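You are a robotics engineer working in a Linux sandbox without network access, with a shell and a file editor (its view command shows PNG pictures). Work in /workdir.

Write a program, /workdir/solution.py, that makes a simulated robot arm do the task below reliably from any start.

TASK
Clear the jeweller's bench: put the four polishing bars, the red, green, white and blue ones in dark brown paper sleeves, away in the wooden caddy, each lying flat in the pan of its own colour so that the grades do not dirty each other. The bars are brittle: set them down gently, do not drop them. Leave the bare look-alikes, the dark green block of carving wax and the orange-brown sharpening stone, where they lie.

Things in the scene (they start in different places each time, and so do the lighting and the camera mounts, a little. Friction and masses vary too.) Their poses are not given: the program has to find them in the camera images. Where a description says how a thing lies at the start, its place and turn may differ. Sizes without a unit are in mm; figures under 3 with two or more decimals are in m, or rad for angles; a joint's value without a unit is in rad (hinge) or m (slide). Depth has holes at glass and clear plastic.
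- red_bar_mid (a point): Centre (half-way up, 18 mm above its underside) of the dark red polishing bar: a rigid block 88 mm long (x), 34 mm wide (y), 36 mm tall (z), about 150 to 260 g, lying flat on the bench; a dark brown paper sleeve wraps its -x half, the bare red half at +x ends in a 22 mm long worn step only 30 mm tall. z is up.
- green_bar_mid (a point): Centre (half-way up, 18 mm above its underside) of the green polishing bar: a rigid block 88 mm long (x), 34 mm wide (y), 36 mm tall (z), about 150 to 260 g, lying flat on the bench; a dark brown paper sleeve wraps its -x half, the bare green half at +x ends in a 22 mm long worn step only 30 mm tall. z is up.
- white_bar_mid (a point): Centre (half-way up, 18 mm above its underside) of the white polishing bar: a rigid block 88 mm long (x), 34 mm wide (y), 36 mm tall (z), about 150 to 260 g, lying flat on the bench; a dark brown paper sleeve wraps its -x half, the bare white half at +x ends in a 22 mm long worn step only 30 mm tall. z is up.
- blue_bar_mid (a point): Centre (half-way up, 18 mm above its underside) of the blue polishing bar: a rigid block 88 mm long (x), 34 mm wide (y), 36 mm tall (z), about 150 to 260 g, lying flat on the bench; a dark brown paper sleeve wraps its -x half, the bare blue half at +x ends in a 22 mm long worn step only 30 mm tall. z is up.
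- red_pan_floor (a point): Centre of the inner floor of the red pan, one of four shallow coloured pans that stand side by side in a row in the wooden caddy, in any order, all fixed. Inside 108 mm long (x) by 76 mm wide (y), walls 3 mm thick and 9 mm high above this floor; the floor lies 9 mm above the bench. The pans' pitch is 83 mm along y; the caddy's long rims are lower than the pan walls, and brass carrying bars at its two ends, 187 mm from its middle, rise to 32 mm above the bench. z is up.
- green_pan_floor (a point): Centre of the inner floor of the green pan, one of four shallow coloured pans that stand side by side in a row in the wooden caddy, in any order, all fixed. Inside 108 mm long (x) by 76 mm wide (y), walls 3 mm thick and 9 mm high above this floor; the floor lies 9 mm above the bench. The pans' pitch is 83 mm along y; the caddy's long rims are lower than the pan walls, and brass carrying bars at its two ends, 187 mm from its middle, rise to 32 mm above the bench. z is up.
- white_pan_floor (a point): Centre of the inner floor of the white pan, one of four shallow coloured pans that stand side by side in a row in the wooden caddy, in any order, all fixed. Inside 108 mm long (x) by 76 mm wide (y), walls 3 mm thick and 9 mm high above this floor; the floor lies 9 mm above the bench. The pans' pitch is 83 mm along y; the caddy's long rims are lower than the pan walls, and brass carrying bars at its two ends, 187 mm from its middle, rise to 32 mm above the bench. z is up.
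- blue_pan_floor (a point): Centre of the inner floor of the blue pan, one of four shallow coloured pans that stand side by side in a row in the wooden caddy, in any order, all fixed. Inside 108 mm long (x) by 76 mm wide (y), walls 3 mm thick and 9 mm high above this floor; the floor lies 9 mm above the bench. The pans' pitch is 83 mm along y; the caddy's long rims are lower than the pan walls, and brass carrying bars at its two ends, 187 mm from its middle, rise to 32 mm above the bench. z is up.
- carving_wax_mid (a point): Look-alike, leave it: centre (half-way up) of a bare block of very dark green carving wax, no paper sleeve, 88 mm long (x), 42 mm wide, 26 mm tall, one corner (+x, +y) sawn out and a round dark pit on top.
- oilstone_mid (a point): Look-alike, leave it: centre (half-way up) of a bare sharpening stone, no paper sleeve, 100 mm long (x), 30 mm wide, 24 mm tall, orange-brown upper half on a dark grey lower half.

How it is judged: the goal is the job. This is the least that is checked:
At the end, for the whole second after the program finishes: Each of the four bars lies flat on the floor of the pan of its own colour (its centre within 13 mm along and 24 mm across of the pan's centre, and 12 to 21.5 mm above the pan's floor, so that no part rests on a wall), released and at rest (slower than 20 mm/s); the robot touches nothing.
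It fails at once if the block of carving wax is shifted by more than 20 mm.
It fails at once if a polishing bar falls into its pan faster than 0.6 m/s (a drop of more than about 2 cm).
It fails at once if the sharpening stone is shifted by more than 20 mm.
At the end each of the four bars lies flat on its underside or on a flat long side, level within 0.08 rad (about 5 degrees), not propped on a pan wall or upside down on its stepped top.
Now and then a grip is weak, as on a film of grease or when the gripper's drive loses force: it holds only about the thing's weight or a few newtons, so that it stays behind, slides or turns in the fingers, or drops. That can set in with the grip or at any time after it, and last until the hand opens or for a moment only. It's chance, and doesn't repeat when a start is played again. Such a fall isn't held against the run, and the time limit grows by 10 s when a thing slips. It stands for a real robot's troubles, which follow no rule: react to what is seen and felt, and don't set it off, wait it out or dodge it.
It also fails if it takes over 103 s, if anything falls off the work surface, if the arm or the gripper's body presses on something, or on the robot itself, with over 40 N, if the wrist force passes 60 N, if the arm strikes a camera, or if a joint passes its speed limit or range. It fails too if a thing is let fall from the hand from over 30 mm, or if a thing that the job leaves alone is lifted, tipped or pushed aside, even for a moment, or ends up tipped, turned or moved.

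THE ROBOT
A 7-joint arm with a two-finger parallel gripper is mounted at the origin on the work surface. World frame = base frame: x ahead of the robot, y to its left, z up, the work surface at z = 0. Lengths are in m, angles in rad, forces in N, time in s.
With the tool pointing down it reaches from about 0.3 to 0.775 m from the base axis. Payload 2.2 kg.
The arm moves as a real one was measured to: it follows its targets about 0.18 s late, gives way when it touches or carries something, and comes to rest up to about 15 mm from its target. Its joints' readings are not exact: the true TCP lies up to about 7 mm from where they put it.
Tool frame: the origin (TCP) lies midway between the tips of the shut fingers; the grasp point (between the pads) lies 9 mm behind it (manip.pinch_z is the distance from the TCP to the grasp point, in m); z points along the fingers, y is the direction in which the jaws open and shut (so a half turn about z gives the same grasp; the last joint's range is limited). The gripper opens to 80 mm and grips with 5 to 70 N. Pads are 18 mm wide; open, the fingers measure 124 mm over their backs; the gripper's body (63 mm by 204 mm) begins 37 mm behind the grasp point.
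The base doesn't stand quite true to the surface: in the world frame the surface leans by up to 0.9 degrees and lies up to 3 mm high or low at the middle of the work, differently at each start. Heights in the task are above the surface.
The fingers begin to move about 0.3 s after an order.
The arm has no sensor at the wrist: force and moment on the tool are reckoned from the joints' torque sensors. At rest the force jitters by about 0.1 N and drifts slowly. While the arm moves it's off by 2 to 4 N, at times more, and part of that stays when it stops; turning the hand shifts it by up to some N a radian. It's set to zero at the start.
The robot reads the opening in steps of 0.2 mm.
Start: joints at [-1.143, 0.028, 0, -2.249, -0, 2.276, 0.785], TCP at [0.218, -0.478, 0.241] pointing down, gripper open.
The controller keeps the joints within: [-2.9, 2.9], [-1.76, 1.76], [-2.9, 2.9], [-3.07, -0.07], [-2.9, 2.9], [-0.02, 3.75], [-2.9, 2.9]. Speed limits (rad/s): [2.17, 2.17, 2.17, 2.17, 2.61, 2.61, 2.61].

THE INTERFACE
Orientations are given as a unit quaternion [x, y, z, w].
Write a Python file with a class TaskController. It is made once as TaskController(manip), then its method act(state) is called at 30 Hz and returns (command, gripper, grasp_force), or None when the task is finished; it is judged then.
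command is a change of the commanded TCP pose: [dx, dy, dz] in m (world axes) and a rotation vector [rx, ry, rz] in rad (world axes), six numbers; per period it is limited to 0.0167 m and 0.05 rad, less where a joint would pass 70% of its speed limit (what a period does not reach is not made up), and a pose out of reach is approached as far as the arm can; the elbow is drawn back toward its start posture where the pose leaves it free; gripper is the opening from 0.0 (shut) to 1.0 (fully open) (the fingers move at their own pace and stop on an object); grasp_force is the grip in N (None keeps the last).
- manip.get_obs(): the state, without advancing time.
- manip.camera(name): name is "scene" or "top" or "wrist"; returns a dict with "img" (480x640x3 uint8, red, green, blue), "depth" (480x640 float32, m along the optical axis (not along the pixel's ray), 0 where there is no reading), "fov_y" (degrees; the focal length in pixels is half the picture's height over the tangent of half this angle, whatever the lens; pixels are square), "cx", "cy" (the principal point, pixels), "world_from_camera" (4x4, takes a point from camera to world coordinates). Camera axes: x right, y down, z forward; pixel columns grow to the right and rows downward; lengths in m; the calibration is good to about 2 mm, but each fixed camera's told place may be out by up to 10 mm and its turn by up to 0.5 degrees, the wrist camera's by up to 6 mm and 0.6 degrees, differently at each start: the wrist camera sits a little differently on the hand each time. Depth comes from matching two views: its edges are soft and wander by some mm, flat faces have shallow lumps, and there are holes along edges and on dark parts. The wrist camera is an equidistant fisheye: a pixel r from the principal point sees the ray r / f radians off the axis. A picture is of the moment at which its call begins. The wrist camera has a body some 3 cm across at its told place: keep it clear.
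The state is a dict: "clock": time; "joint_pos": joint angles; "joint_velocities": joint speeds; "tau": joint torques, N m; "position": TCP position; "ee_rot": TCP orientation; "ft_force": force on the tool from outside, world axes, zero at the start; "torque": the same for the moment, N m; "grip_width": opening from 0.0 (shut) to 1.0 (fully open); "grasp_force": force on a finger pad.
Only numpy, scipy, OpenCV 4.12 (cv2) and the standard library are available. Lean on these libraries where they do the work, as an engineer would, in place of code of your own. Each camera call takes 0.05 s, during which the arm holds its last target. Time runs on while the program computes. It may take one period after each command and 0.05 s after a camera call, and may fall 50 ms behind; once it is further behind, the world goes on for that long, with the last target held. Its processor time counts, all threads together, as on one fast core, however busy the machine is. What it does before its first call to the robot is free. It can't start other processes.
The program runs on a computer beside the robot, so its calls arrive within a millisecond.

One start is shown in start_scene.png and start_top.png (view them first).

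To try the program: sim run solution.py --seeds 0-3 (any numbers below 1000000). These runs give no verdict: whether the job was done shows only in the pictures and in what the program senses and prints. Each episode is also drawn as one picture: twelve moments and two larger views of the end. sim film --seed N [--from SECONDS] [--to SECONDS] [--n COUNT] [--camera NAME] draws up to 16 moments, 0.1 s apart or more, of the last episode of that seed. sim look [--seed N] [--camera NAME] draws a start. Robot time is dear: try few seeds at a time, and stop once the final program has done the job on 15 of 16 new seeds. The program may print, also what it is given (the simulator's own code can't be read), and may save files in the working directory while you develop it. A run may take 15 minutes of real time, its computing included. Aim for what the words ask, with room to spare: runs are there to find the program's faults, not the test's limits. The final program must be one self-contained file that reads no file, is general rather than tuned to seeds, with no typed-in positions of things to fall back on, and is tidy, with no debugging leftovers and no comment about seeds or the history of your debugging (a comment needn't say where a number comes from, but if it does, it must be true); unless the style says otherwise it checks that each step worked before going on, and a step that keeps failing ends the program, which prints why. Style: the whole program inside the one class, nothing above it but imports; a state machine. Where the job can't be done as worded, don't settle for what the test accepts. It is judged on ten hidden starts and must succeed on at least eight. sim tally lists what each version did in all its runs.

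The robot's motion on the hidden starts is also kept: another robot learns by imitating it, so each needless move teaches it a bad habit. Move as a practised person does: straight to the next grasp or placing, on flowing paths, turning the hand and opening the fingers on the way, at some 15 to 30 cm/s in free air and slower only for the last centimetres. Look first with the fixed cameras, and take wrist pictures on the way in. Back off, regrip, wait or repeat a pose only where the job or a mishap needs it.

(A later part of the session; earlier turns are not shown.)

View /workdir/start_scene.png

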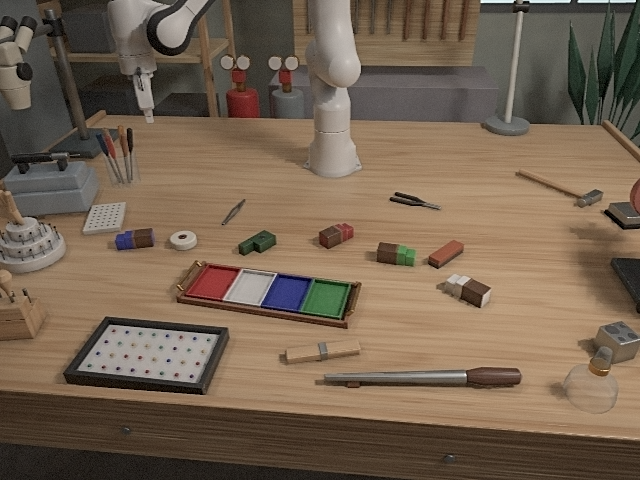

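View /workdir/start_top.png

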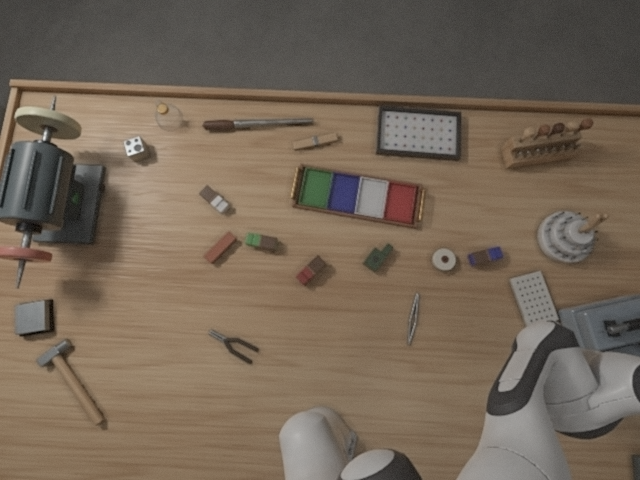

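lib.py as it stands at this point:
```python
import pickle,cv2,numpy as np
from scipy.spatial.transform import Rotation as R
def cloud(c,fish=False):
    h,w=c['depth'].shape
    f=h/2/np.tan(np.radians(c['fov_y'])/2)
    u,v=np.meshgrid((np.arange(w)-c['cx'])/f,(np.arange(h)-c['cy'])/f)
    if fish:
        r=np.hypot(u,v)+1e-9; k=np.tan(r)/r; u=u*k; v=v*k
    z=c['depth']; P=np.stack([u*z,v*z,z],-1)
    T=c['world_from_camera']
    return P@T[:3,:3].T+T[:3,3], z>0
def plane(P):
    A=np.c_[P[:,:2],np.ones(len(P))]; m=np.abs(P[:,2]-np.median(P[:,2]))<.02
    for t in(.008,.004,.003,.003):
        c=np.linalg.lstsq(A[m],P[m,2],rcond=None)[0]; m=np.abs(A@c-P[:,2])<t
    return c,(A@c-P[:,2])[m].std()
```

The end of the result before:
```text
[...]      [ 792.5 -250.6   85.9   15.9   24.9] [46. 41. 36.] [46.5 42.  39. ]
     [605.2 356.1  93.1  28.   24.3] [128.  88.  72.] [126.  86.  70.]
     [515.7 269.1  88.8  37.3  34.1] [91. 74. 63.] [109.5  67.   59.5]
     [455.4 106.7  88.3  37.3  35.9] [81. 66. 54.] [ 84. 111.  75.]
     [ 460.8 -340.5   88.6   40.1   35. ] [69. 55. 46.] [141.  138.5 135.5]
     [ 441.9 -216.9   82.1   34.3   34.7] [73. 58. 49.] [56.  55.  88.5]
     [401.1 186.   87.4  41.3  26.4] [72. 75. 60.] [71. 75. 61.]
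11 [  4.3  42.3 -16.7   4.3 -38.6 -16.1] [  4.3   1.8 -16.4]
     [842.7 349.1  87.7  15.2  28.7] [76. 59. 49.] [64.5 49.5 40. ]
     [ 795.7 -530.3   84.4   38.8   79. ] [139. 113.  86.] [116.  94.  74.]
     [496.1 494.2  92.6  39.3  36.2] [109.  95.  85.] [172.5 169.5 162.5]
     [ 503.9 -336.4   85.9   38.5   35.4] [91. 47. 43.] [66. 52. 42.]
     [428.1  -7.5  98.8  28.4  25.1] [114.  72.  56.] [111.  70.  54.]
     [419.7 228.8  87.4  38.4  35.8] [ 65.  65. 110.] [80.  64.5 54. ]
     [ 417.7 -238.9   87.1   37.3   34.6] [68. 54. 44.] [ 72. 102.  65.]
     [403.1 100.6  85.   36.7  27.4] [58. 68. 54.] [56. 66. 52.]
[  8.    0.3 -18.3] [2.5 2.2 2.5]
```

```bash
cd /workdir; cat > exp1.py <<'E'
import numpy as np, pickle, time, os
from scipy.spatial.transform import Rotation as R
class TaskController:
    def __init__(self, manip):
        self.m=manip; self.g=None; self.log=[]; self.pics=[]
    def rot(self,y): return R.from_euler('xz',[np.pi,y])
    def run(self):
        s=self.s; p=np.r_[s['position'],-1.143]; p[2]-=.001; self.p=p
        for goal,hold,g in [([.574,-.385,.11,-.8],1,.7),([.574,-.385,.06,-.8],1,.7),([.577,-.385,.06,-.8],.7,.7),([.577,-.38,.06,-.8],.7,.7),([.64,-.14,.11,0],1,.4),([.64,-.14,.06,0],1,1),([.436,.108,.11,.5],1,1),([.436,.108,.06,.5],1,1),([.44,.35,.11,1.7],1,1)]:
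            a=self.p.copy(); d=np.array(goal)-a; Tr=.4; Tc=max(np.linalg.norm(d[:3])/.25,abs(d[3])/1.2,.2)
            def G(t):
                u=np.clip(t/Tr,0,1); return Tr*(u**3-u**4/2)+max(t-Tr,0)
            for i in range(int((Tc+Tr+hold)*30)):
                t=(i+1)/30; q=a+d*(G(t)-G(t-Tc))/Tc
                if i==int((Tc+.1)*30) or i==int((Tc+Tr+hold)*30)-1:
                    c=self.m.camera('wrist'); c['s']=self.s; c['s2']=self.m.get_obs(); self.pics.append(c)
                dq=q-self.p; self.p=q
                self.log.append((q,g,self.s))
                yield np.r_[dq[:3],0,0,dq[3]],g,30
    def act(self, s):
        self.s=s
        if self.g is None: self.g=self.run()
        r=next(self.g,None)
        if r is None: pickle.dump((self.log,self.pics),open('data/exp1.pkl','wb'))
        return r
E
sim run exp1.py --seeds 0; python3 - <<'E'
from lib import *
np.set_printoptions(precision=1,suppress=True,linewidth=200)
log,pics=pickle.load(open('data/exp1.pkl','rb'))
for i,(q,g,s) in enumerate(log):
  if i%3==0:
    e=(R.from_quat(s['ee_rot'])*R.from_euler('xz',[np.pi,q[3]]).inv()).as_rotvec()
    print('%.2f'%s['clock'],q[:3]*1000,(s['position']-q[:3])*1000,np.degrees(e),s['ft_force'],g,'%.2f'%s['grip_width'])
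for c in pics: print(c['s']['clock'],c['s2']['clock'])
E
```

```text
seed 0: ran (20.0 s)
  peaks (forces smoothed over 0.04 s; joint_speed as a share of its limit): {'wrist_N': 1.47, 'joint_speed': 0.33}
seed 0 drawn, picture: /workdir/pics/film_13_0.png
1 run
0.00 [ 218.  -478.   241.1] [-0.1 -0.   1. ] [-0.1 -0.  -0. ] [0. 0. 0.] 0.7 1.00
0.10 [ 220.8 -477.3  240.1] [-2.8 -0.7  2. ] [-0.1 -0.  -0.2] [ 0.2 -0.2  0.1] 0.7 1.00
0.20 [ 230.8 -474.7  236.4] [-12.7  -3.3   5.7] [-0.1 -0.  -0.7] [-0.8 -0.3 -0.4] 0.7 1.00
0.30 [ 248.7 -470.   229.8] [-28.6  -7.1  12.3] [-0.1 -0.  -1.4] [-2.9 -3.2  0.4] 0.7 1.00
0.40 [ 271.1 -464.1  221.5] [-43.5  -9.2  19.1] [ 0.  -0.  -1.9] [-2.1 -1.4  0.9] 0.7 0.92
0.50 [ 293.9 -458.2  213.1] [-51.   -8.7  23. ] [ 0.1 -0.  -2. ] [-1.8 -1.3 -0.4] 0.7 0.81
0.60 [ 316.7 -452.2  204.7] [-52.6  -6.   23.7] [ 0.1 -0.1 -2. ] [-1.5 -1.  -0.3] 0.7 0.72
0.70 [ 339.5 -446.3  196.3] [-51.8  -3.2  23.1] [ 0.2 -0.2 -1.9] [-2.3  0.3 -1.3] 0.7 0.70
0.80 [ 362.3 -440.3  188. ] [-51.   -1.4  22.6] [ 0.4 -0.4 -2. ] [-1.6  0.9 -0.7] 0.7 0.70
0.90 [ 385.1 -434.4  179.6] [-51.3  -0.8  22.4] [ 0.5 -0.4 -2. ] [-1.5  1.3 -1.3] 0.7 0.70
1.00 [ 407.8 -428.4  171.2] [-52.2  -0.8  22.6] [ 0.5 -0.4 -2. ] [-2.9  0.7 -1. ] 0.7 0.70
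1.10 [ 430.6 -422.5  162.8] [-53.2  -1.   23. ] [ 0.5 -0.3 -2. ] [-2.6  0.5 -1.1] 0.7 0.70
1.20 [ 453.4 -416.5  154.4] [-54.   -1.1  23.4] [ 0.5 -0.3 -2. ] [-1.6  1.  -1.2] 0.7 0.70
1.30 [ 476.2 -410.5  146. ] [-54.7  -1.   23.8] [ 0.6 -0.3 -2. ] [-4.2  0.5  0.3] 0.7 0.70
1.40 [ 499.  -404.6  137.6] [-55.2  -1.   24.1] [ 0.6 -0.3 -2. ] [-3.1  2.7 -1.3] 0.7 0.70
1.50 [ 521.8 -398.6  129.2] [-55.5  -1.2  24.4] [ 0.5 -0.3 -2. ] [-3.5  2.4 -0.7] 0.7 0.70
1.60 [ 544.1 -392.8  121. ] [-55.   -1.4  24.3] [ 0.4 -0.5 -2. ] [-2.8  2.1 -1.9] 0.7 0.70
1.75 [ 561.8 -388.2  114.5] [-39.4   2.5  18. ] [ 0.3 -0.8 -1.2] [-2.4  1.9 -2.9] 0.7 0.70
1.85 [ 571.4 -385.7  110.9] [-32.2   4.7  14. ] [ 0.4 -0.8 -0.8] [-3.1  0.  -0.9] 0.7 0.70
1.95 [ 574. -385.  110.] [-20.4   7.3   9.1] [ 0.5 -0.9 -0.2] [-2.6  2.4 -1.5] 0.7 0.70
2.05 [ 574. -385.  110.] [-10.    9.5   4.9] [ 0.6 -0.9  0.3] [-2.5  0.9 -1.7] 0.7 0.70
2.15 [ 574. -385.  110.] [-4.8  9.4  2.4] [ 0.6 -0.9  0.5] [-4.1  2.  -2.8] 0.7 0.70
2.25 [ 574. -385.  110.] [-3.4  7.7  1.7] [ 0.5 -0.8  0.5] [-5.3  1.6 -1.3] 0.7 0.70
2.35 [ 574. -385.  110.] [-3.5  5.7  2.1] [ 0.4 -0.7  0.4] [-4.1  0.7 -2.4] 0.7 0.70
2.45 [ 574. -385.  110.] [-3.7  4.4  2.7] [ 0.2 -0.6  0.3] [-4.5  1.4 -1.8] 0.7 0.70
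2.55 [ 574. -385.  110.] [-3.8  3.8  3. ] [ 0.1 -0.6  0.3] [-3.7  0.7 -2.1] 0.7 0.70
2.65 [ 574. -385.  110.] [-3.8  3.7  2.9] [-0.  -0.5  0.4] [-2.8  0.8 -2.1] 0.7 0.70
2.75 [ 574. -385.  110.] [-3.8  3.7  2.8] [-0.1 -0.4  0.4] [-3.5  0.6 -2.1] 0.7 0.70
2.85 [ 574. -385.  110.] [-3.9  3.6  2.7] [-0.2 -0.3  0.4] [-3.5  0.2 -2. ] 0.7 0.70
2.95 [ 574. -385.  110.] [-4.   3.3  2.7] [-0.4 -0.2  0.4] [-2.7  0.8 -1.4] 0.7 0.70
3.10 [ 574.  -385.   108.6] [-4.1  3.   4. ] [-0.5 -0.1  0.5] [-1.6  1.3 -2.1] 0.7 0.70
3.20 [ 574.  -385.   100.6] [-4.3  2.9 11.9] [-0.6 -0.1  0.5] [-1.9  0.6 -2. ] 0.7 0.70
3.30 [ 574. -385.   85.] [-4.7  2.8 26.3] [-0.6  0.1  0.5] [-3.   0.9 -0.9] 0.7 0.70
3.45 [ 574.  -385.    69.4] [-6.8  4.  31.9] [-0.4  0.6  0.5] [-5.2  0.9  1.4] 0.7 0.70
3.55 [ 574.  -385.    61.4] [-7.7  4.7 28.7] [-0.2  0.8  0.5] [-5.   1.5 -0.6] 0.7 0.70
3.65 [ 574. -385.   60.] [-8.1  5.1 17.1] [-0.2  0.9  0.5] [-3.9  1.1 -1.5] 0.7 0.70
3.75 [ 574. -385.   60.] [-8.4  5.2  6.3] [-0.1  1.   0.5] [-4.4  1.6 -3.2] 0.7 0.70
3.85 [ 574. -385.   60.] [-8.1  4.9  1. ] [-0.1  1.   0.4] [-4.4 -0.8 -0.1] 0.7 0.70
3.95 [ 574. -385.   60.] [-7.4  4.4  0.5] [-0.1  0.9  0.4] [-5.1  0.3 -0.3] 0.7 0.70
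4.05 [ 574. -385.   60.] [-6.1  3.8  1.7] [-0.2  0.8  0.3] [-4.8  2.3 -0.7] 0.7 0.70
4.15 [ 574. -385.   60.] [-5.3  3.4  2.5] [-0.3  0.7  0.2] [-4.   2.1 -0.4] 0.7 0.70
4.25 [ 574. -385.   60.] [-5.1  3.4  2.7] [-0.3  0.7  0.2] [-3.3  1.9 -0.7] 0.7 0.70
4.35 [ 574. -385.   60.] [-5.1  3.4  2.6] [-0.3  0.7  0.1] [-3.8  1.6 -1.6] 0.7 0.70
4.45 [ 574. -385.   60.] [-5.1  3.4  2.6] [-0.3  0.7  0.1] [-3.7  1.6 -1.9] 0.7 0.70
4.55 [ 574. -385.   60.] [-5.1  3.4  2.6] [-0.3  0.7  0. ] [-3.7  1.4 -1.2] 0.7 0.70
4.65 [ 574. -385.   60.] [-5.1  3.5  2.5] [-0.3  0.7 -0. ] [-4.1  1.3 -1.3] 0.7 0.70
4.80 [ 574.1 -385.    60. ] [-5.2  3.5  2.5] [-0.3  0.7 -0.1] [-4.1  1.4 -1.4] 0.7 0.70
4.90 [ 574.6 -385.    60. ] [-5.6  3.5  2.5] [-0.3  0.7 -0.1] [-4.2  1.3 -1.5] 0.7 0.70
5.00 [ 575.5 -385.    60. ] [-6.5  3.5  2.5] [-0.3  0.7 -0.2] [-4.7  1.2 -1.8] 0.7 0.70
5.15 [ 576.4 -385.    60. ] [-6.8  3.6  3. ] [-0.4  0.7 -0.2] [-5.   0.4 -1.2] 0.7 0.70
5.25 [ 576.9 -385.    60. ] [-6.7  3.7  3.4] [-0.4  0.6 -0.2] [-5.2 -0.5 -0.8] 0.7 0.70
5.35 [ 577. -385.   60.] [-6.1  3.8  3.8] [-0.4  0.6 -0.2] [-4.7  0.8 -1.2] 0.7 0.70
5.45 [ 577. -385.   60.] [-5.7  3.8  4.1] [-0.4  0.5 -0.2] [-4.5 -0.1 -0.8] 0.7 0.70
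5.55 [ 577. -385.   60.] [-5.5  3.9  4.2] [-0.5  0.5 -0.2] [-4.3 -0.  -1. ] 0.7 0.70
5.65 [ 577. -385.   60.] [-5.5  3.9  4.2] [-0.5  0.5 -0.3] [-4.6 -0.  -1.2] 0.7 0.70
5.75 [ 577. -385.   60.] [-5.5  3.8  4.2] [-0.5  0.5 -0.3] [-4.1 -0.3 -1.3] 0.7 0.70
5.85 [ 577. -385.   60.] [-5.5  3.8  4.2] [-0.5  0.5 -0.3] [-4.2  0.2 -1.5] 0.7 0.70
5.95 [ 577. -385.   60.] [-5.5  3.8  4.2] [-0.5  0.5 -0.3] [-3.9 -0.2 -1.6] 0.7 0.70
6.05 [ 577. -385.   60.] [-5.5  3.8  4.2] [-0.5  0.6 -0.4] [-4.2  0.1 -1.4] 0.7 0.70
6.20 [ 577.  -384.9   60. ] [-5.5  3.7  4.2] [-0.5  0.6 -0.4] [-3.8  0.3 -1.7] 0.7 0.70
6.30 [ 577.  -384.1   60. ] [-5.5  2.9  4.2] [-0.5  0.6 -0.4] [-3.8  0.3 -1.9] 0.7 0.70
6.40 [ 577.  -382.5   60. ] [-5.4  1.5  4.2] [-0.5  0.6 -0.4] [-3.5  0.1 -1.6] 0.7 0.70
6.55 [ 577.  -380.9   60. ] [-4.8  0.8  4.1] [-0.5  0.6 -0.4] [-4.2  0.1 -1.2] 0.7 0.70
6.65 [ 577.  -380.1   60. ] [-4.3  0.8  4.1] [-0.5  0.5 -0.3] [-4.   0.5 -1. ] 0.7 0.70
6.75 [ 577. -380.   60.] [-3.7  1.6  4.1] [-0.5  0.5 -0.3] [-4.2  1.6 -1.2] 0.7 0.70
6.85 [ 577. -380.   60.] [-3.2  2.3  4.1] [-0.5  0.5 -0.2] [-4.9  1.5 -2.2] 0.7 0.70
6.95 [ 577. -380.   60.] [-3.1  2.6  4.1] [-0.5  0.5 -0.2] [-5.2  1.7 -1.2] 0.7 0.70
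7.05 [ 577. -380.   60.] [-3.1  2.5  4.1] [-0.5  0.6 -0.2] [-5.2  1.3 -1.5] 0.7 0.70
7.15 [ 577. -380.   60.] [-3.2  2.4  4.1] [-0.5  0.6 -0.3] [-5.4  1.7 -1. ] 0.7 0.70
7.25 [ 577. -380.   60.] [-3.3  2.3  4.1] [-0.5  0.6 -0.3] [-4.7  2.  -1.7] 0.7 0.70
7.35 [ 577. -380.   60.] [-3.3  2.3  4.1] [-0.5  0.6 -0.3] [-4.6  1.9 -1.4] 0.7 0.70
7.45 [ 577. -380.   60.] [-3.3  2.3  4.1] [-0.5  0.6 -0.3] [-4.4  1.4 -1.7] 0.7 0.70
7.60 [ 577.3 -378.7   60.3] [-3.6  1.1  3.8] [-0.5  0.6 -0.6] [-4.   1.9 -1.6] 0.4 0.70
7.70 [ 579.3 -371.1   61.9] [-5.5 -6.4  2.2] [-0.5  0.6 -2. ] [-3.8  2.  -1.8] 0.4 0.70
7.80 [ 583.6 -355.    65.2] [ -8.9 -21.2  -1.1] [-0.5  0.5 -4.9] [-3.8  1.2 -1.7] 0.4 0.70
7.90 [ 589.4 -332.6   69.9] [-11.4 -38.4  -5.8] [-0.5  0.5 -8.1] [-3.9 -0.4 -0.8] 0.4 0.66
8.00 [ 595.7 -308.9   74.8] [-10.  -49.6 -10.4] [ -0.3   0.4 -10.1] [-5.5 -0.8 -0.2] 0.4 0.55
8.10 [ 601.9 -285.2   79.8] [ -6.4 -52.4 -13.6] [  0.2   0.3 -11.1] [-4.2 -0.5 -1.8] 0.4 0.43
8.20 [ 608.1 -261.5   84.7] [ -2.9 -50.8 -14.5] [  0.5   0.2 -11.4] [-5.8 -0.8  0.2] 0.4 0.40
8.30 [ 614.3 -237.8   89.6] [ -0.7 -48.5 -13.9] [  0.5   0.2 -11.5] [-6.  -0.3 -1. ] 0.4 0.40
8.40 [ 620.6 -214.1   94.6] [  0.1 -46.9 -12.8] [  0.5   0.2 -11.6] [-7.5  0.4 -0.8] 0.4 0.40
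8.50 [ 626.8 -190.4   99.5] [ -0.  -46.2 -12. ] [  0.5   0.1 -11.6] [-6.2  0.5 -1.2] 0.4 0.40
8.60 [ 632.8 -167.5  104.3] [ -0.2 -45.  -11.4] [  0.5  -0.  -11.5] [-6.5 -4.  -1.8] 0.4 0.40
8.75 [ 637.3 -150.4  107.8] [  3.7 -27.5  -7.8] [ 0.5 -0.3 -8.4] [-6.9 -0.  -1.9] 0.4 0.40
8.85 [ 639.5 -141.8  109.6] [  5.4 -18.9  -6.1] [ 0.5 -0.5 -6.9] [-8.5 -1.7 -0.1] 0.4 0.40
8.95 [ 640. -140.  110.] [ 7.7 -7.6 -3.8] [ 0.4 -0.6 -4.7] [-10.6  -4.   -0.6] 0.4 0.40
9.05 [ 640. -140.  110.] [ 9.4  0.4 -2.1] [ 0.4 -0.6 -3. ] [-10.3  -3.2  -2.4] 0.4 0.40
9.15 [ 640. -140.  110.] [ 9.9  3.5 -1.5] [ 0.4 -0.6 -2.2] [-8.9 -2.3 -0.9] 0.4 0.40
9.25 [ 640. -140.  110.] [ 9.7  3.3 -1.6] [ 0.4 -0.6 -1.8] [-9.2 -3.   0.1] 0.4 0.40
9.35 [ 640. -140.  110.] [ 9.2  1.8 -1.9] [ 0.3 -0.6 -1.7] [-7.2 -2.2 -0.6] 0.4 0.40
9.45 [ 640. -140.  110.] [ 8.8  0.5 -2.1] [ 0.2 -0.5 -1.6] [-9.3 -2.5 -1.2] 0.4 0.40
9.55 [ 640. -140.  110.] [ 8.6 -0.2 -2.3] [ 0.  -0.5 -1.5] [-8.4 -3.  -1.7] 0.4 0.40
9.65 [ 640. -140.  110.] [ 8.5 -0.3 -2.5] [-0.1 -0.4 -1.4] [-9.1 -3.8 -1.1] 0.4 0.40
9.75 [ 640. -140.  110.] [ 8.4 -0.4 -2.6] [-0.3 -0.4 -1.3] [-8.8 -4.5 -1.3] 0.4 0.40
9.85 [ 640. -140.  110.] [ 8.4 -0.5 -2.6] [-0.5 -0.4 -1.2] [-8.1 -4.1 -0.3] 0.4 0.40
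9.95 [ 640. -140.  110.] [ 8.4 -0.8 -2.6] [-0.6 -0.3 -1.1] [-8.6 -4.7  0.6] 0.4 0.40
10.10 [ 640.  -140.   108.6] [ 8.3 -1.1 -1.2] [-0.8 -0.3 -1.1] [-9.3 -4.   0.5] 1 0.40
10.20 [ 640.  -140.   100.6] [ 8.2 -1.2  6.7] [-0.8 -0.3 -1.1] [-9.1 -4.1  0. ] 1 0.40
10.30 [ 640. -140.   85.] [ 7.4 -1.2 21.5] [-0.8 -0.1 -1.1] [-7.6 -4.1  0.6] 1 0.40
10.45 [ 640.  -140.    69.4] [ 3.5 -0.6 30.2] [-0.8  0.4 -1. ] [-8.8 -1.  -0.7] 1 0.49
10.55 [ 640.  -140.    61.4] [ 1.9 -0.1 29.1] [-0.8  0.5 -1. ] [-9.7 -2.3  1.2] 1 0.62
10.65 [ 640. -140.   60.] [ 0.9  0.2 18.3] [-0.7  0.6 -1. ] [-8.  -3.5  0.2] 1 0.74
10.75 [ 640. -140.   60.] [-0.2  0.4  7.3] [-0.7  0.7 -1. ] [-10.1  -2.5  -0.9] 1 0.86
10.85 [ 640. -140.   60.] [-0.9  0.5  1.3] [-0.6  0.7 -1. ] [-9.3 -1.7  0.6] 1 0.97
10.95 [ 640. -140.   60.] [-1.   0.4  0.3] [-0.6  0.7 -1. ] [-8.8 -1.8  0.1] 1 1.00
11.05 [ 640. -140.   60.] [-0.7  0.5  0.3] [-0.6  0.6 -1. ] [-8.7 -2.  -0.4] 1 1.00
11.15 [ 640. -140.   60.] [-0.6  0.6  0.3] [-0.6  0.6 -1. ] [-9.4 -2.3 -1. ] 1 1.00
11.25 [ 640. -140.   60.] [-0.6  0.6  0.2] [-0.6  0.6 -1. ] [-9.6 -2.4 -1.2] 1 1.00
11.35 [ 640. -140.   60.] [-0.6  0.6  0.2] [-0.6  0.6 -1. ] [-9.9 -2.3 -1.3] 1 1.00
11.45 [ 640. -140.   60.] [-0.6  0.6  0.1] [-0.6  0.6 -1. ] [-9.8 -2.4 -1.3] 1 1.00
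11.55 [ 640. -140.   60.] [-0.6  0.6  0.1] [-0.6  0.6 -1. ] [-9.6 -2.1 -1.3] 1 1.00
11.65 [ 640. -140.   60.] [-0.6  0.6  0. ] [-0.6  0.6 -1. ] [-9.8 -2.1 -1.1] 1 1.00
11.80 [ 639.1 -139.    60.2] [ 0.2 -0.4 -0.3] [-0.6  0.6 -1.1] [-9.2 -2.2 -1.2] 1 1.00
11.90 [ 634.1 -132.8   61.4] [ 5.3 -6.5 -1.5] [-0.6  0.6 -1.8] [-8.7 -2.6 -1.5] 1 1.00
12.00 [ 623.4 -119.9   64.1] [ 16.3 -18.4  -4.1] [-0.6  0.6 -3.1] [-8.6 -3.7 -1.9] 1 1.00
12.10 [ 608.6 -101.8   67.7] [ 30.3 -32.   -8.1] [-0.6  0.5 -4.5] [-8.2 -4.5 -0.3] 1 1.00
12.20 [592.9 -82.8  71.5] [ 40.6 -40.7 -12.3] [-0.6  0.5 -5.4] [-8.5 -3.4 -0.4] 1 1.00
12.30 [577.2 -63.7  75.4] [ 46.8 -42.8 -15. ] [-0.5  0.5 -5.8] [-8.7 -3.8 -1.8] 1 1.00
12.40 [561.5 -44.6  79.2] [ 49.9 -41.  -15.7] [-0.4  0.5 -5.9] [-9.4 -3.8 -3.2] 1 1.00
12.50 [545.8 -25.5  83.1] [ 51.1 -38.3 -15.2] [-0.2  0.6 -6. ] [-7.3 -3.6 -0.9] 1 1.00
12.60 [530.2  -6.5  86.9] [ 51.1 -36.4 -14.4] [-0.   0.6 -6.1] [-8.7 -4.1 -0.8] 1 1.00
12.70 [514.5  12.6  90.8] [ 50.3 -35.4 -13.7] [ 0.1  0.7 -6.2] [-8.6 -4.1 -0.7] 1 1.00
12.80 [498.8  31.7  94.6] [ 49.3 -34.9 -13.5] [ 0.2  0.8 -6.2] [-8.  -4.2 -1.5] 1 1.00
12.90 [483.1  50.8  98.5] [ 48.3 -34.4 -13.4] [ 0.2  0.8 -6.2] [-10.1  -6.2  -1.4] 1 1.00
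13.00 [467.4  69.9 102.3] [ 47.4 -34.  -13.5] [ 0.2  0.9 -6.2] [-8.4 -3.9  0.7] 1 1.00
13.10 [452.5  87.9 105.9] [ 45.7 -32.5 -13.3] [ 0.1  0.9 -5.9] [-9.9 -4.8 -2.3] 1 1.00
13.25 [441.9 100.8 108.6] [ 33.3 -19.1 -10.2] [-0.1  0.9 -3.9] [-11.9  -6.   -2.8] 1 1.00
13.35 [436.9 107.  109.8] [ 26.4 -13.2  -8.1] [-0.2  0.9 -2.8] [-10.2  -5.9  -0. ] 1 1.00
13.45 [436. 108. 110.] [17.3 -4.9 -5.8] [-0.4  0.8 -1.5] [-11.8  -5.1  -0.3] 1 1.00
13.55 [436. 108. 110.] [10.7  0.6 -3.9] [-0.6  0.7 -0.6] [-10.3  -5.5  -1.6] 1 1.00
13.65 [436. 108. 110.] [ 7.7  2.3 -2.8] [-0.7  0.6 -0.2] [-10.1  -9.1  -2.4] 1 1.00
13.75 [436. 108. 110.] [ 6.7  2.2 -2.5] [-0.7  0.6 -0.2] [-8.4 -7.9 -1.9] 1 1.00
13.85 [436. 108. 110.] [ 6.6  1.6 -2.7] [-0.7  0.6 -0.3] [-9.3 -7.1 -0.6] 1 1.00
13.95 [436. 108. 110.] [ 6.7  1.  -2.8] [-0.7  0.6 -0.4] [-11.1  -6.2  -0.6] 1 1.00
14.05 [436. 108. 110.] [ 6.8  0.9 -2.8] [-0.7  0.6 -0.4] [-10.8  -5.6  -0.6] 1 1.00
14.15 [436. 108. 110.] [ 6.7  1.  -2.9] [-0.8  0.6 -0.5] [-10.9  -5.5  -0.6] 1 1.00
14.25 [436. 108. 110.] [ 6.7  1.1 -2.9] [-0.8  0.6 -0.5] [-11.   -5.7  -0.2] 1 1.00
14.35 [436. 108. 110.] [ 6.7  1.2 -3. ] [-0.8  0.6 -0.5] [-11.   -5.9  -0.5] 1 1.00
14.50 [436.  108.  109.9] [ 6.6  1.3 -3. ] [-0.8  0.6 -0.6] [-11.   -6.3  -0.2] 1 1.00
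14.60 [436.  108.  106.9] [ 6.6  1.3 -0. ] [-0.8  0.6 -0.6] [-11.1  -6.6  -0.5] 1 1.00
14.70 [436. 108.  96.] [ 6.6  1.2 10.8] [-0.8  0.6 -0.6] [-10.9  -6.4  -0.7] 1 1.00
14.80 [436.  108.   79.3] [ 6.1  1.  26.6] [-0.8  0.4 -0.6] [-10.   -6.8  -0. ] 1 1.00
14.95 [436.  108.   65.7] [ 3.7  0.8 31.8] [-0.6  0.1 -0.7] [-10.5  -5.6   0.1] 1 1.00
15.05 [436.  108.   60.4] [ 2.4  0.9 27. ] [-0.3  0.1 -0.7] [-11.1  -8.1   1.9] 1 1.00
15.15 [436. 108.  60.] [ 1.   0.9 15.5] [-0.1  0.3 -0.8] [-11.7  -7.4  -1.2] 1 1.00
15.25 [436. 108.  60.] [-0.7  0.6  6. ] [ 0.   0.5 -0.9] [-9.8 -6.7 -1.1] 1 1.00
15.35 [436. 108.  60.] [-1.7  0.4  1.4] [ 0.   0.6 -0.9] [-10.2  -7.   -1.8] 1 1.00
15.45 [436. 108.  60.] [-1.7  0.3  0.8] [ 0.   0.6 -0.9] [-10.5  -6.9  -1.2] 1 1.00
15.55 [436. 108.  60.] [-1.6  0.4  0.8] [-0.   0.5 -0.8] [-11.3  -7.8  -1.8] 1 1.00
15.65 [436. 108.  60.] [-1.6  0.5  0.8] [-0.1  0.5 -0.8] [-10.1  -7.6  -1.7] 1 1.00
15.75 [436. 108.  60.] [-1.5  0.5  0.8] [-0.1  0.5 -0.8] [-9.7 -7.2 -1.5] 1 1.00
15.85 [436. 108.  60.] [-1.5  0.4  0.7] [-0.1  0.5 -0.8] [-10.6  -7.   -1.6] 1 1.00
15.95 [436. 108.  60.] [-1.5  0.3  0.7] [-0.2  0.5 -0.8] [-10.5  -6.3  -1.6] 1 1.00
16.05 [436. 108.  60.] [-1.5  0.3  0.7] [-0.2  0.4 -0.7] [-10.6  -6.3  -1.5] 1 1.00
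16.20 [436.  108.1  60. ] [-1.5  0.1  0.7] [-0.3  0.4 -0.7] [-10.4  -6.3  -1.6] 1 1.00
16.30 [436.  111.   60.6] [-1.5 -2.8  0. ] [-0.3  0.4 -1.6] [-10.6  -6.3  -1.4] 1 1.00
16.40 [436.2 121.6  62.8] [ -1.8 -13.   -2.2] [-0.3  0.4 -4.5] [-11.1  -6.9  -1.7] 1 1.00
16.50 [436.5 140.7  66.8] [ -2.7 -29.3  -6.1] [-0.3  0.4 -9.1] [-8.9 -6.8 -2. ] 1 1.00
16.60 [436.9 164.5  71.7] [ -3.2 -44.4  -9.8] [ -0.2   0.2 -13.1] [-10.6  -7.5  -1.1] 1 1.00
16.70 [437.3 188.7  76.7] [ -3.  -51.  -11.6] [  0.2  -0.2 -15.4] [-11.8  -7.6  -1.1] 1 1.00
16.80 [437.7 212.9  81.7] [ -3.5 -51.4 -11.7] [  0.4  -0.3 -16.2] [-10.2  -9.5  -1.7] 1 1.00
16.90 [438.1 237.1  86.7] [ -4.5 -49.8 -10.4] [  0.5  -0.4 -16.6] [ -9.1 -10.7  -2.1] 1 1.00
17.00 [438.5 261.3  91.7] [ -5.6 -49.   -8.2] [  0.6  -0.5 -16.7] [ -9.9 -11.8  -0.8] 1 1.00
17.10 [438.9 285.5  96.7] [ -6.5 -49.4  -5.8] [  0.6  -0.7 -16.8] [ -8.7 -12.7  -3.4] 1 1.00
17.20 [439.3 309.6 101.7] [ -7.2 -50.3  -4.1] [  0.6  -0.7 -16.8] [ -9.8 -13.3  -1.5] 1 1.00
17.30 [439.7 330.9 106. ] [ -7.7 -48.4  -2.8] [  0.6  -0.8 -16. ] [ -8.9 -12.5  -1. ] 1 1.00
17.45 [439.9 344.5 108.9] [ -7.9 -30.    1.1] [  0.6  -0.7 -11.1] [-10.  -16.1  -2.3] 1 1.00
17.55 [440.  349.6 109.9] [ -7.6 -20.3   2.5] [ 0.6 -0.7 -8.2] [ -7.7 -14.   -1.8] 1 1.00
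17.65 [440. 350. 110.] [-6.7 -9.6  4. ] [ 0.6 -0.6 -5. ] [ -7.3 -15.9  -2.6] 1 1.00
17.75 [440. 350. 110.] [-5.8 -3.2  4.5] [ 0.7 -0.5 -3.2] [ -8.3 -12.5  -0.5] 1 1.00
17.85 [440. 350. 110.] [-5.2 -0.9  4. ] [ 0.6 -0.4 -2.3] [ -7.3 -12.6  -1.3] 1 1.00
17.95 [440. 350. 110.] [-4.3 -1.   3.4] [ 0.5 -0.5 -1.9] [ -5.8 -14.3  -0.5] 1 1.00
18.05 [440. 350. 110.] [-3.4 -1.9  2.9] [ 0.4 -0.6 -1.7] [ -4.7 -14.1   0.6] 1 1.00
18.15 [440. 350. 110.] [-2.9 -2.5  2.7] [ 0.3 -0.6 -1.5] [ -4.9 -13.8  -0.3] 1 1.00
18.25 [440. 350. 110.] [-2.5 -2.7  2.5] [ 0.1 -0.7 -1.4] [ -6.6 -14.6  -1. ] 1 1.00
18.35 [440. 350. 110.] [-2.3 -2.8  2.2] [-0.  -0.8 -1.2] [ -6.1 -15.8  -1.5] 1 1.00
18.45 [440. 350. 110.] [-2.1 -3.   2.1] [-0.1 -0.9 -1.1] [ -6.1 -16.   -0.1] 1 1.00
18.55 [440. 350. 110.] [-2.  -3.1  1.9] [-0.2 -1.  -1.1] [ -5.7 -15.5   0.5] 1 1.00
1.6333 1.6833
2.95 3.0
3.3333 3.3833
4.65 4.7
5.0333 5.0833
6.05 6.1
6.4333 6.4833
7.45 7.5
8.6333 8.6833
9.95 10.0
10.3333 10.3833
11.65 11.7
13.1 13.15
14.4167 14.4667
14.8 14.85
16.1167 16.1667
17.3 17.35
18.6167 18.6667
```

```bash
cd /workdir; python3 - <<'E'
from lib import *
from scipy.optimize import least_squares
np.set_printoptions(precision=3,suppress=True,linewidth=200)
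log,pics=pickle.load(open('data/exp1.pkl','rb'))
t=np.array([s['clock'] for q,g,s in log]); Q=np.array([q for q,g,s in log]); X=np.array([np.r_[s['position'],R.from_quat(s['ee_rot']).as_euler('xyz')[2]] for q,g,s in log])
# command i is in force until t[i+1]; it starts at t[i+1]-1/30
ts=np.r_[t[1:]-1/30,t[-1]]
def sim(p):
    d,w,z=p; dt=.004; T=np.arange(0,t[-1]+.1,dt)
    tt=np.c_[ts,ts+1/30-1e-4].ravel(); qq=np.stack([np.r_[Q[:1],Q[:-1]],Q],1).reshape(-1,4)
    U=np.stack([np.interp(T-d,tt,qq[:,k]) for k in range(4)],1)
    x=U[0].copy(); v=0*x; o=[]
    for u in U: v=v+dt*(w*w*(u-x)-2*z*w*v); x=x+dt*v; o.append(x)
    o=np.array(o); return np.stack([np.interp(t,T,o[:,k]) for k in range(4)],1)
for k in range(4):
  def res(p):
    e=(sim(p)-X)[:,k]; return (e[6:]-e[:-6])*1000
  r=least_squares(res,[.05,12,.8],diff_step=1e-2); print(k,r.x,r.x[0]+2*r.x[2]/r.x[1],res(r.x).std())
o=[]
for i in (0,1,3,8,9,11,12,13,15):
  c=pics[i]; P,ok=cloud(c,True); pl,_=plane(P[ok&(P[...,2]<.02)][::20]); H=P[...,2]-P[...,0]*pl[0]-P[...,1]*pl[1]-pl[2]; print(i,pl)
  im=cv2.applyColorMap(np.clip((H+.005)/.05*255,0,255).astype('u1'),cv2.COLORMAP_TURBO); im[~ok]=0
  o.append(np.hstack([c['img'][...,::-1],im]))
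o.append(o[0]*0)
cv2.imwrite('d.png',cv2.resize(np.hstack([np.vstack(o[:5]),np.vstack(o[5:])]),None,fx=.75,fy=.75,interpolation=cv2.INTER_AREA))
E
```

View /workdir/d.png

```text
0 [ 0.091 12.33   0.715] 0.20746434232940175 1.886243637895358
1 [0.058 9.546 0.525] 0.16849623668036826 1.1455489337546572
2 [ 0.111 10.967  0.658] 0.23059370923375405 1.180260935019705
3 [ 0.072 20.402  1.319] 0.20118951869499996 2.84049218388257
0 [ 0.007 -0.005 -0.001]
1 [ 0.008 -0.005 -0.001]
3 [ 0.008 -0.004 -0.001]
8 [ 0.007 -0.     0.002]
9 [0.007 0.    0.002]
11 [-0.056  0.02   0.051]
12 [0.009 0.007 0.003]
13 [0.008 0.009 0.003]
15 [0.008 0.011 0.003]
```

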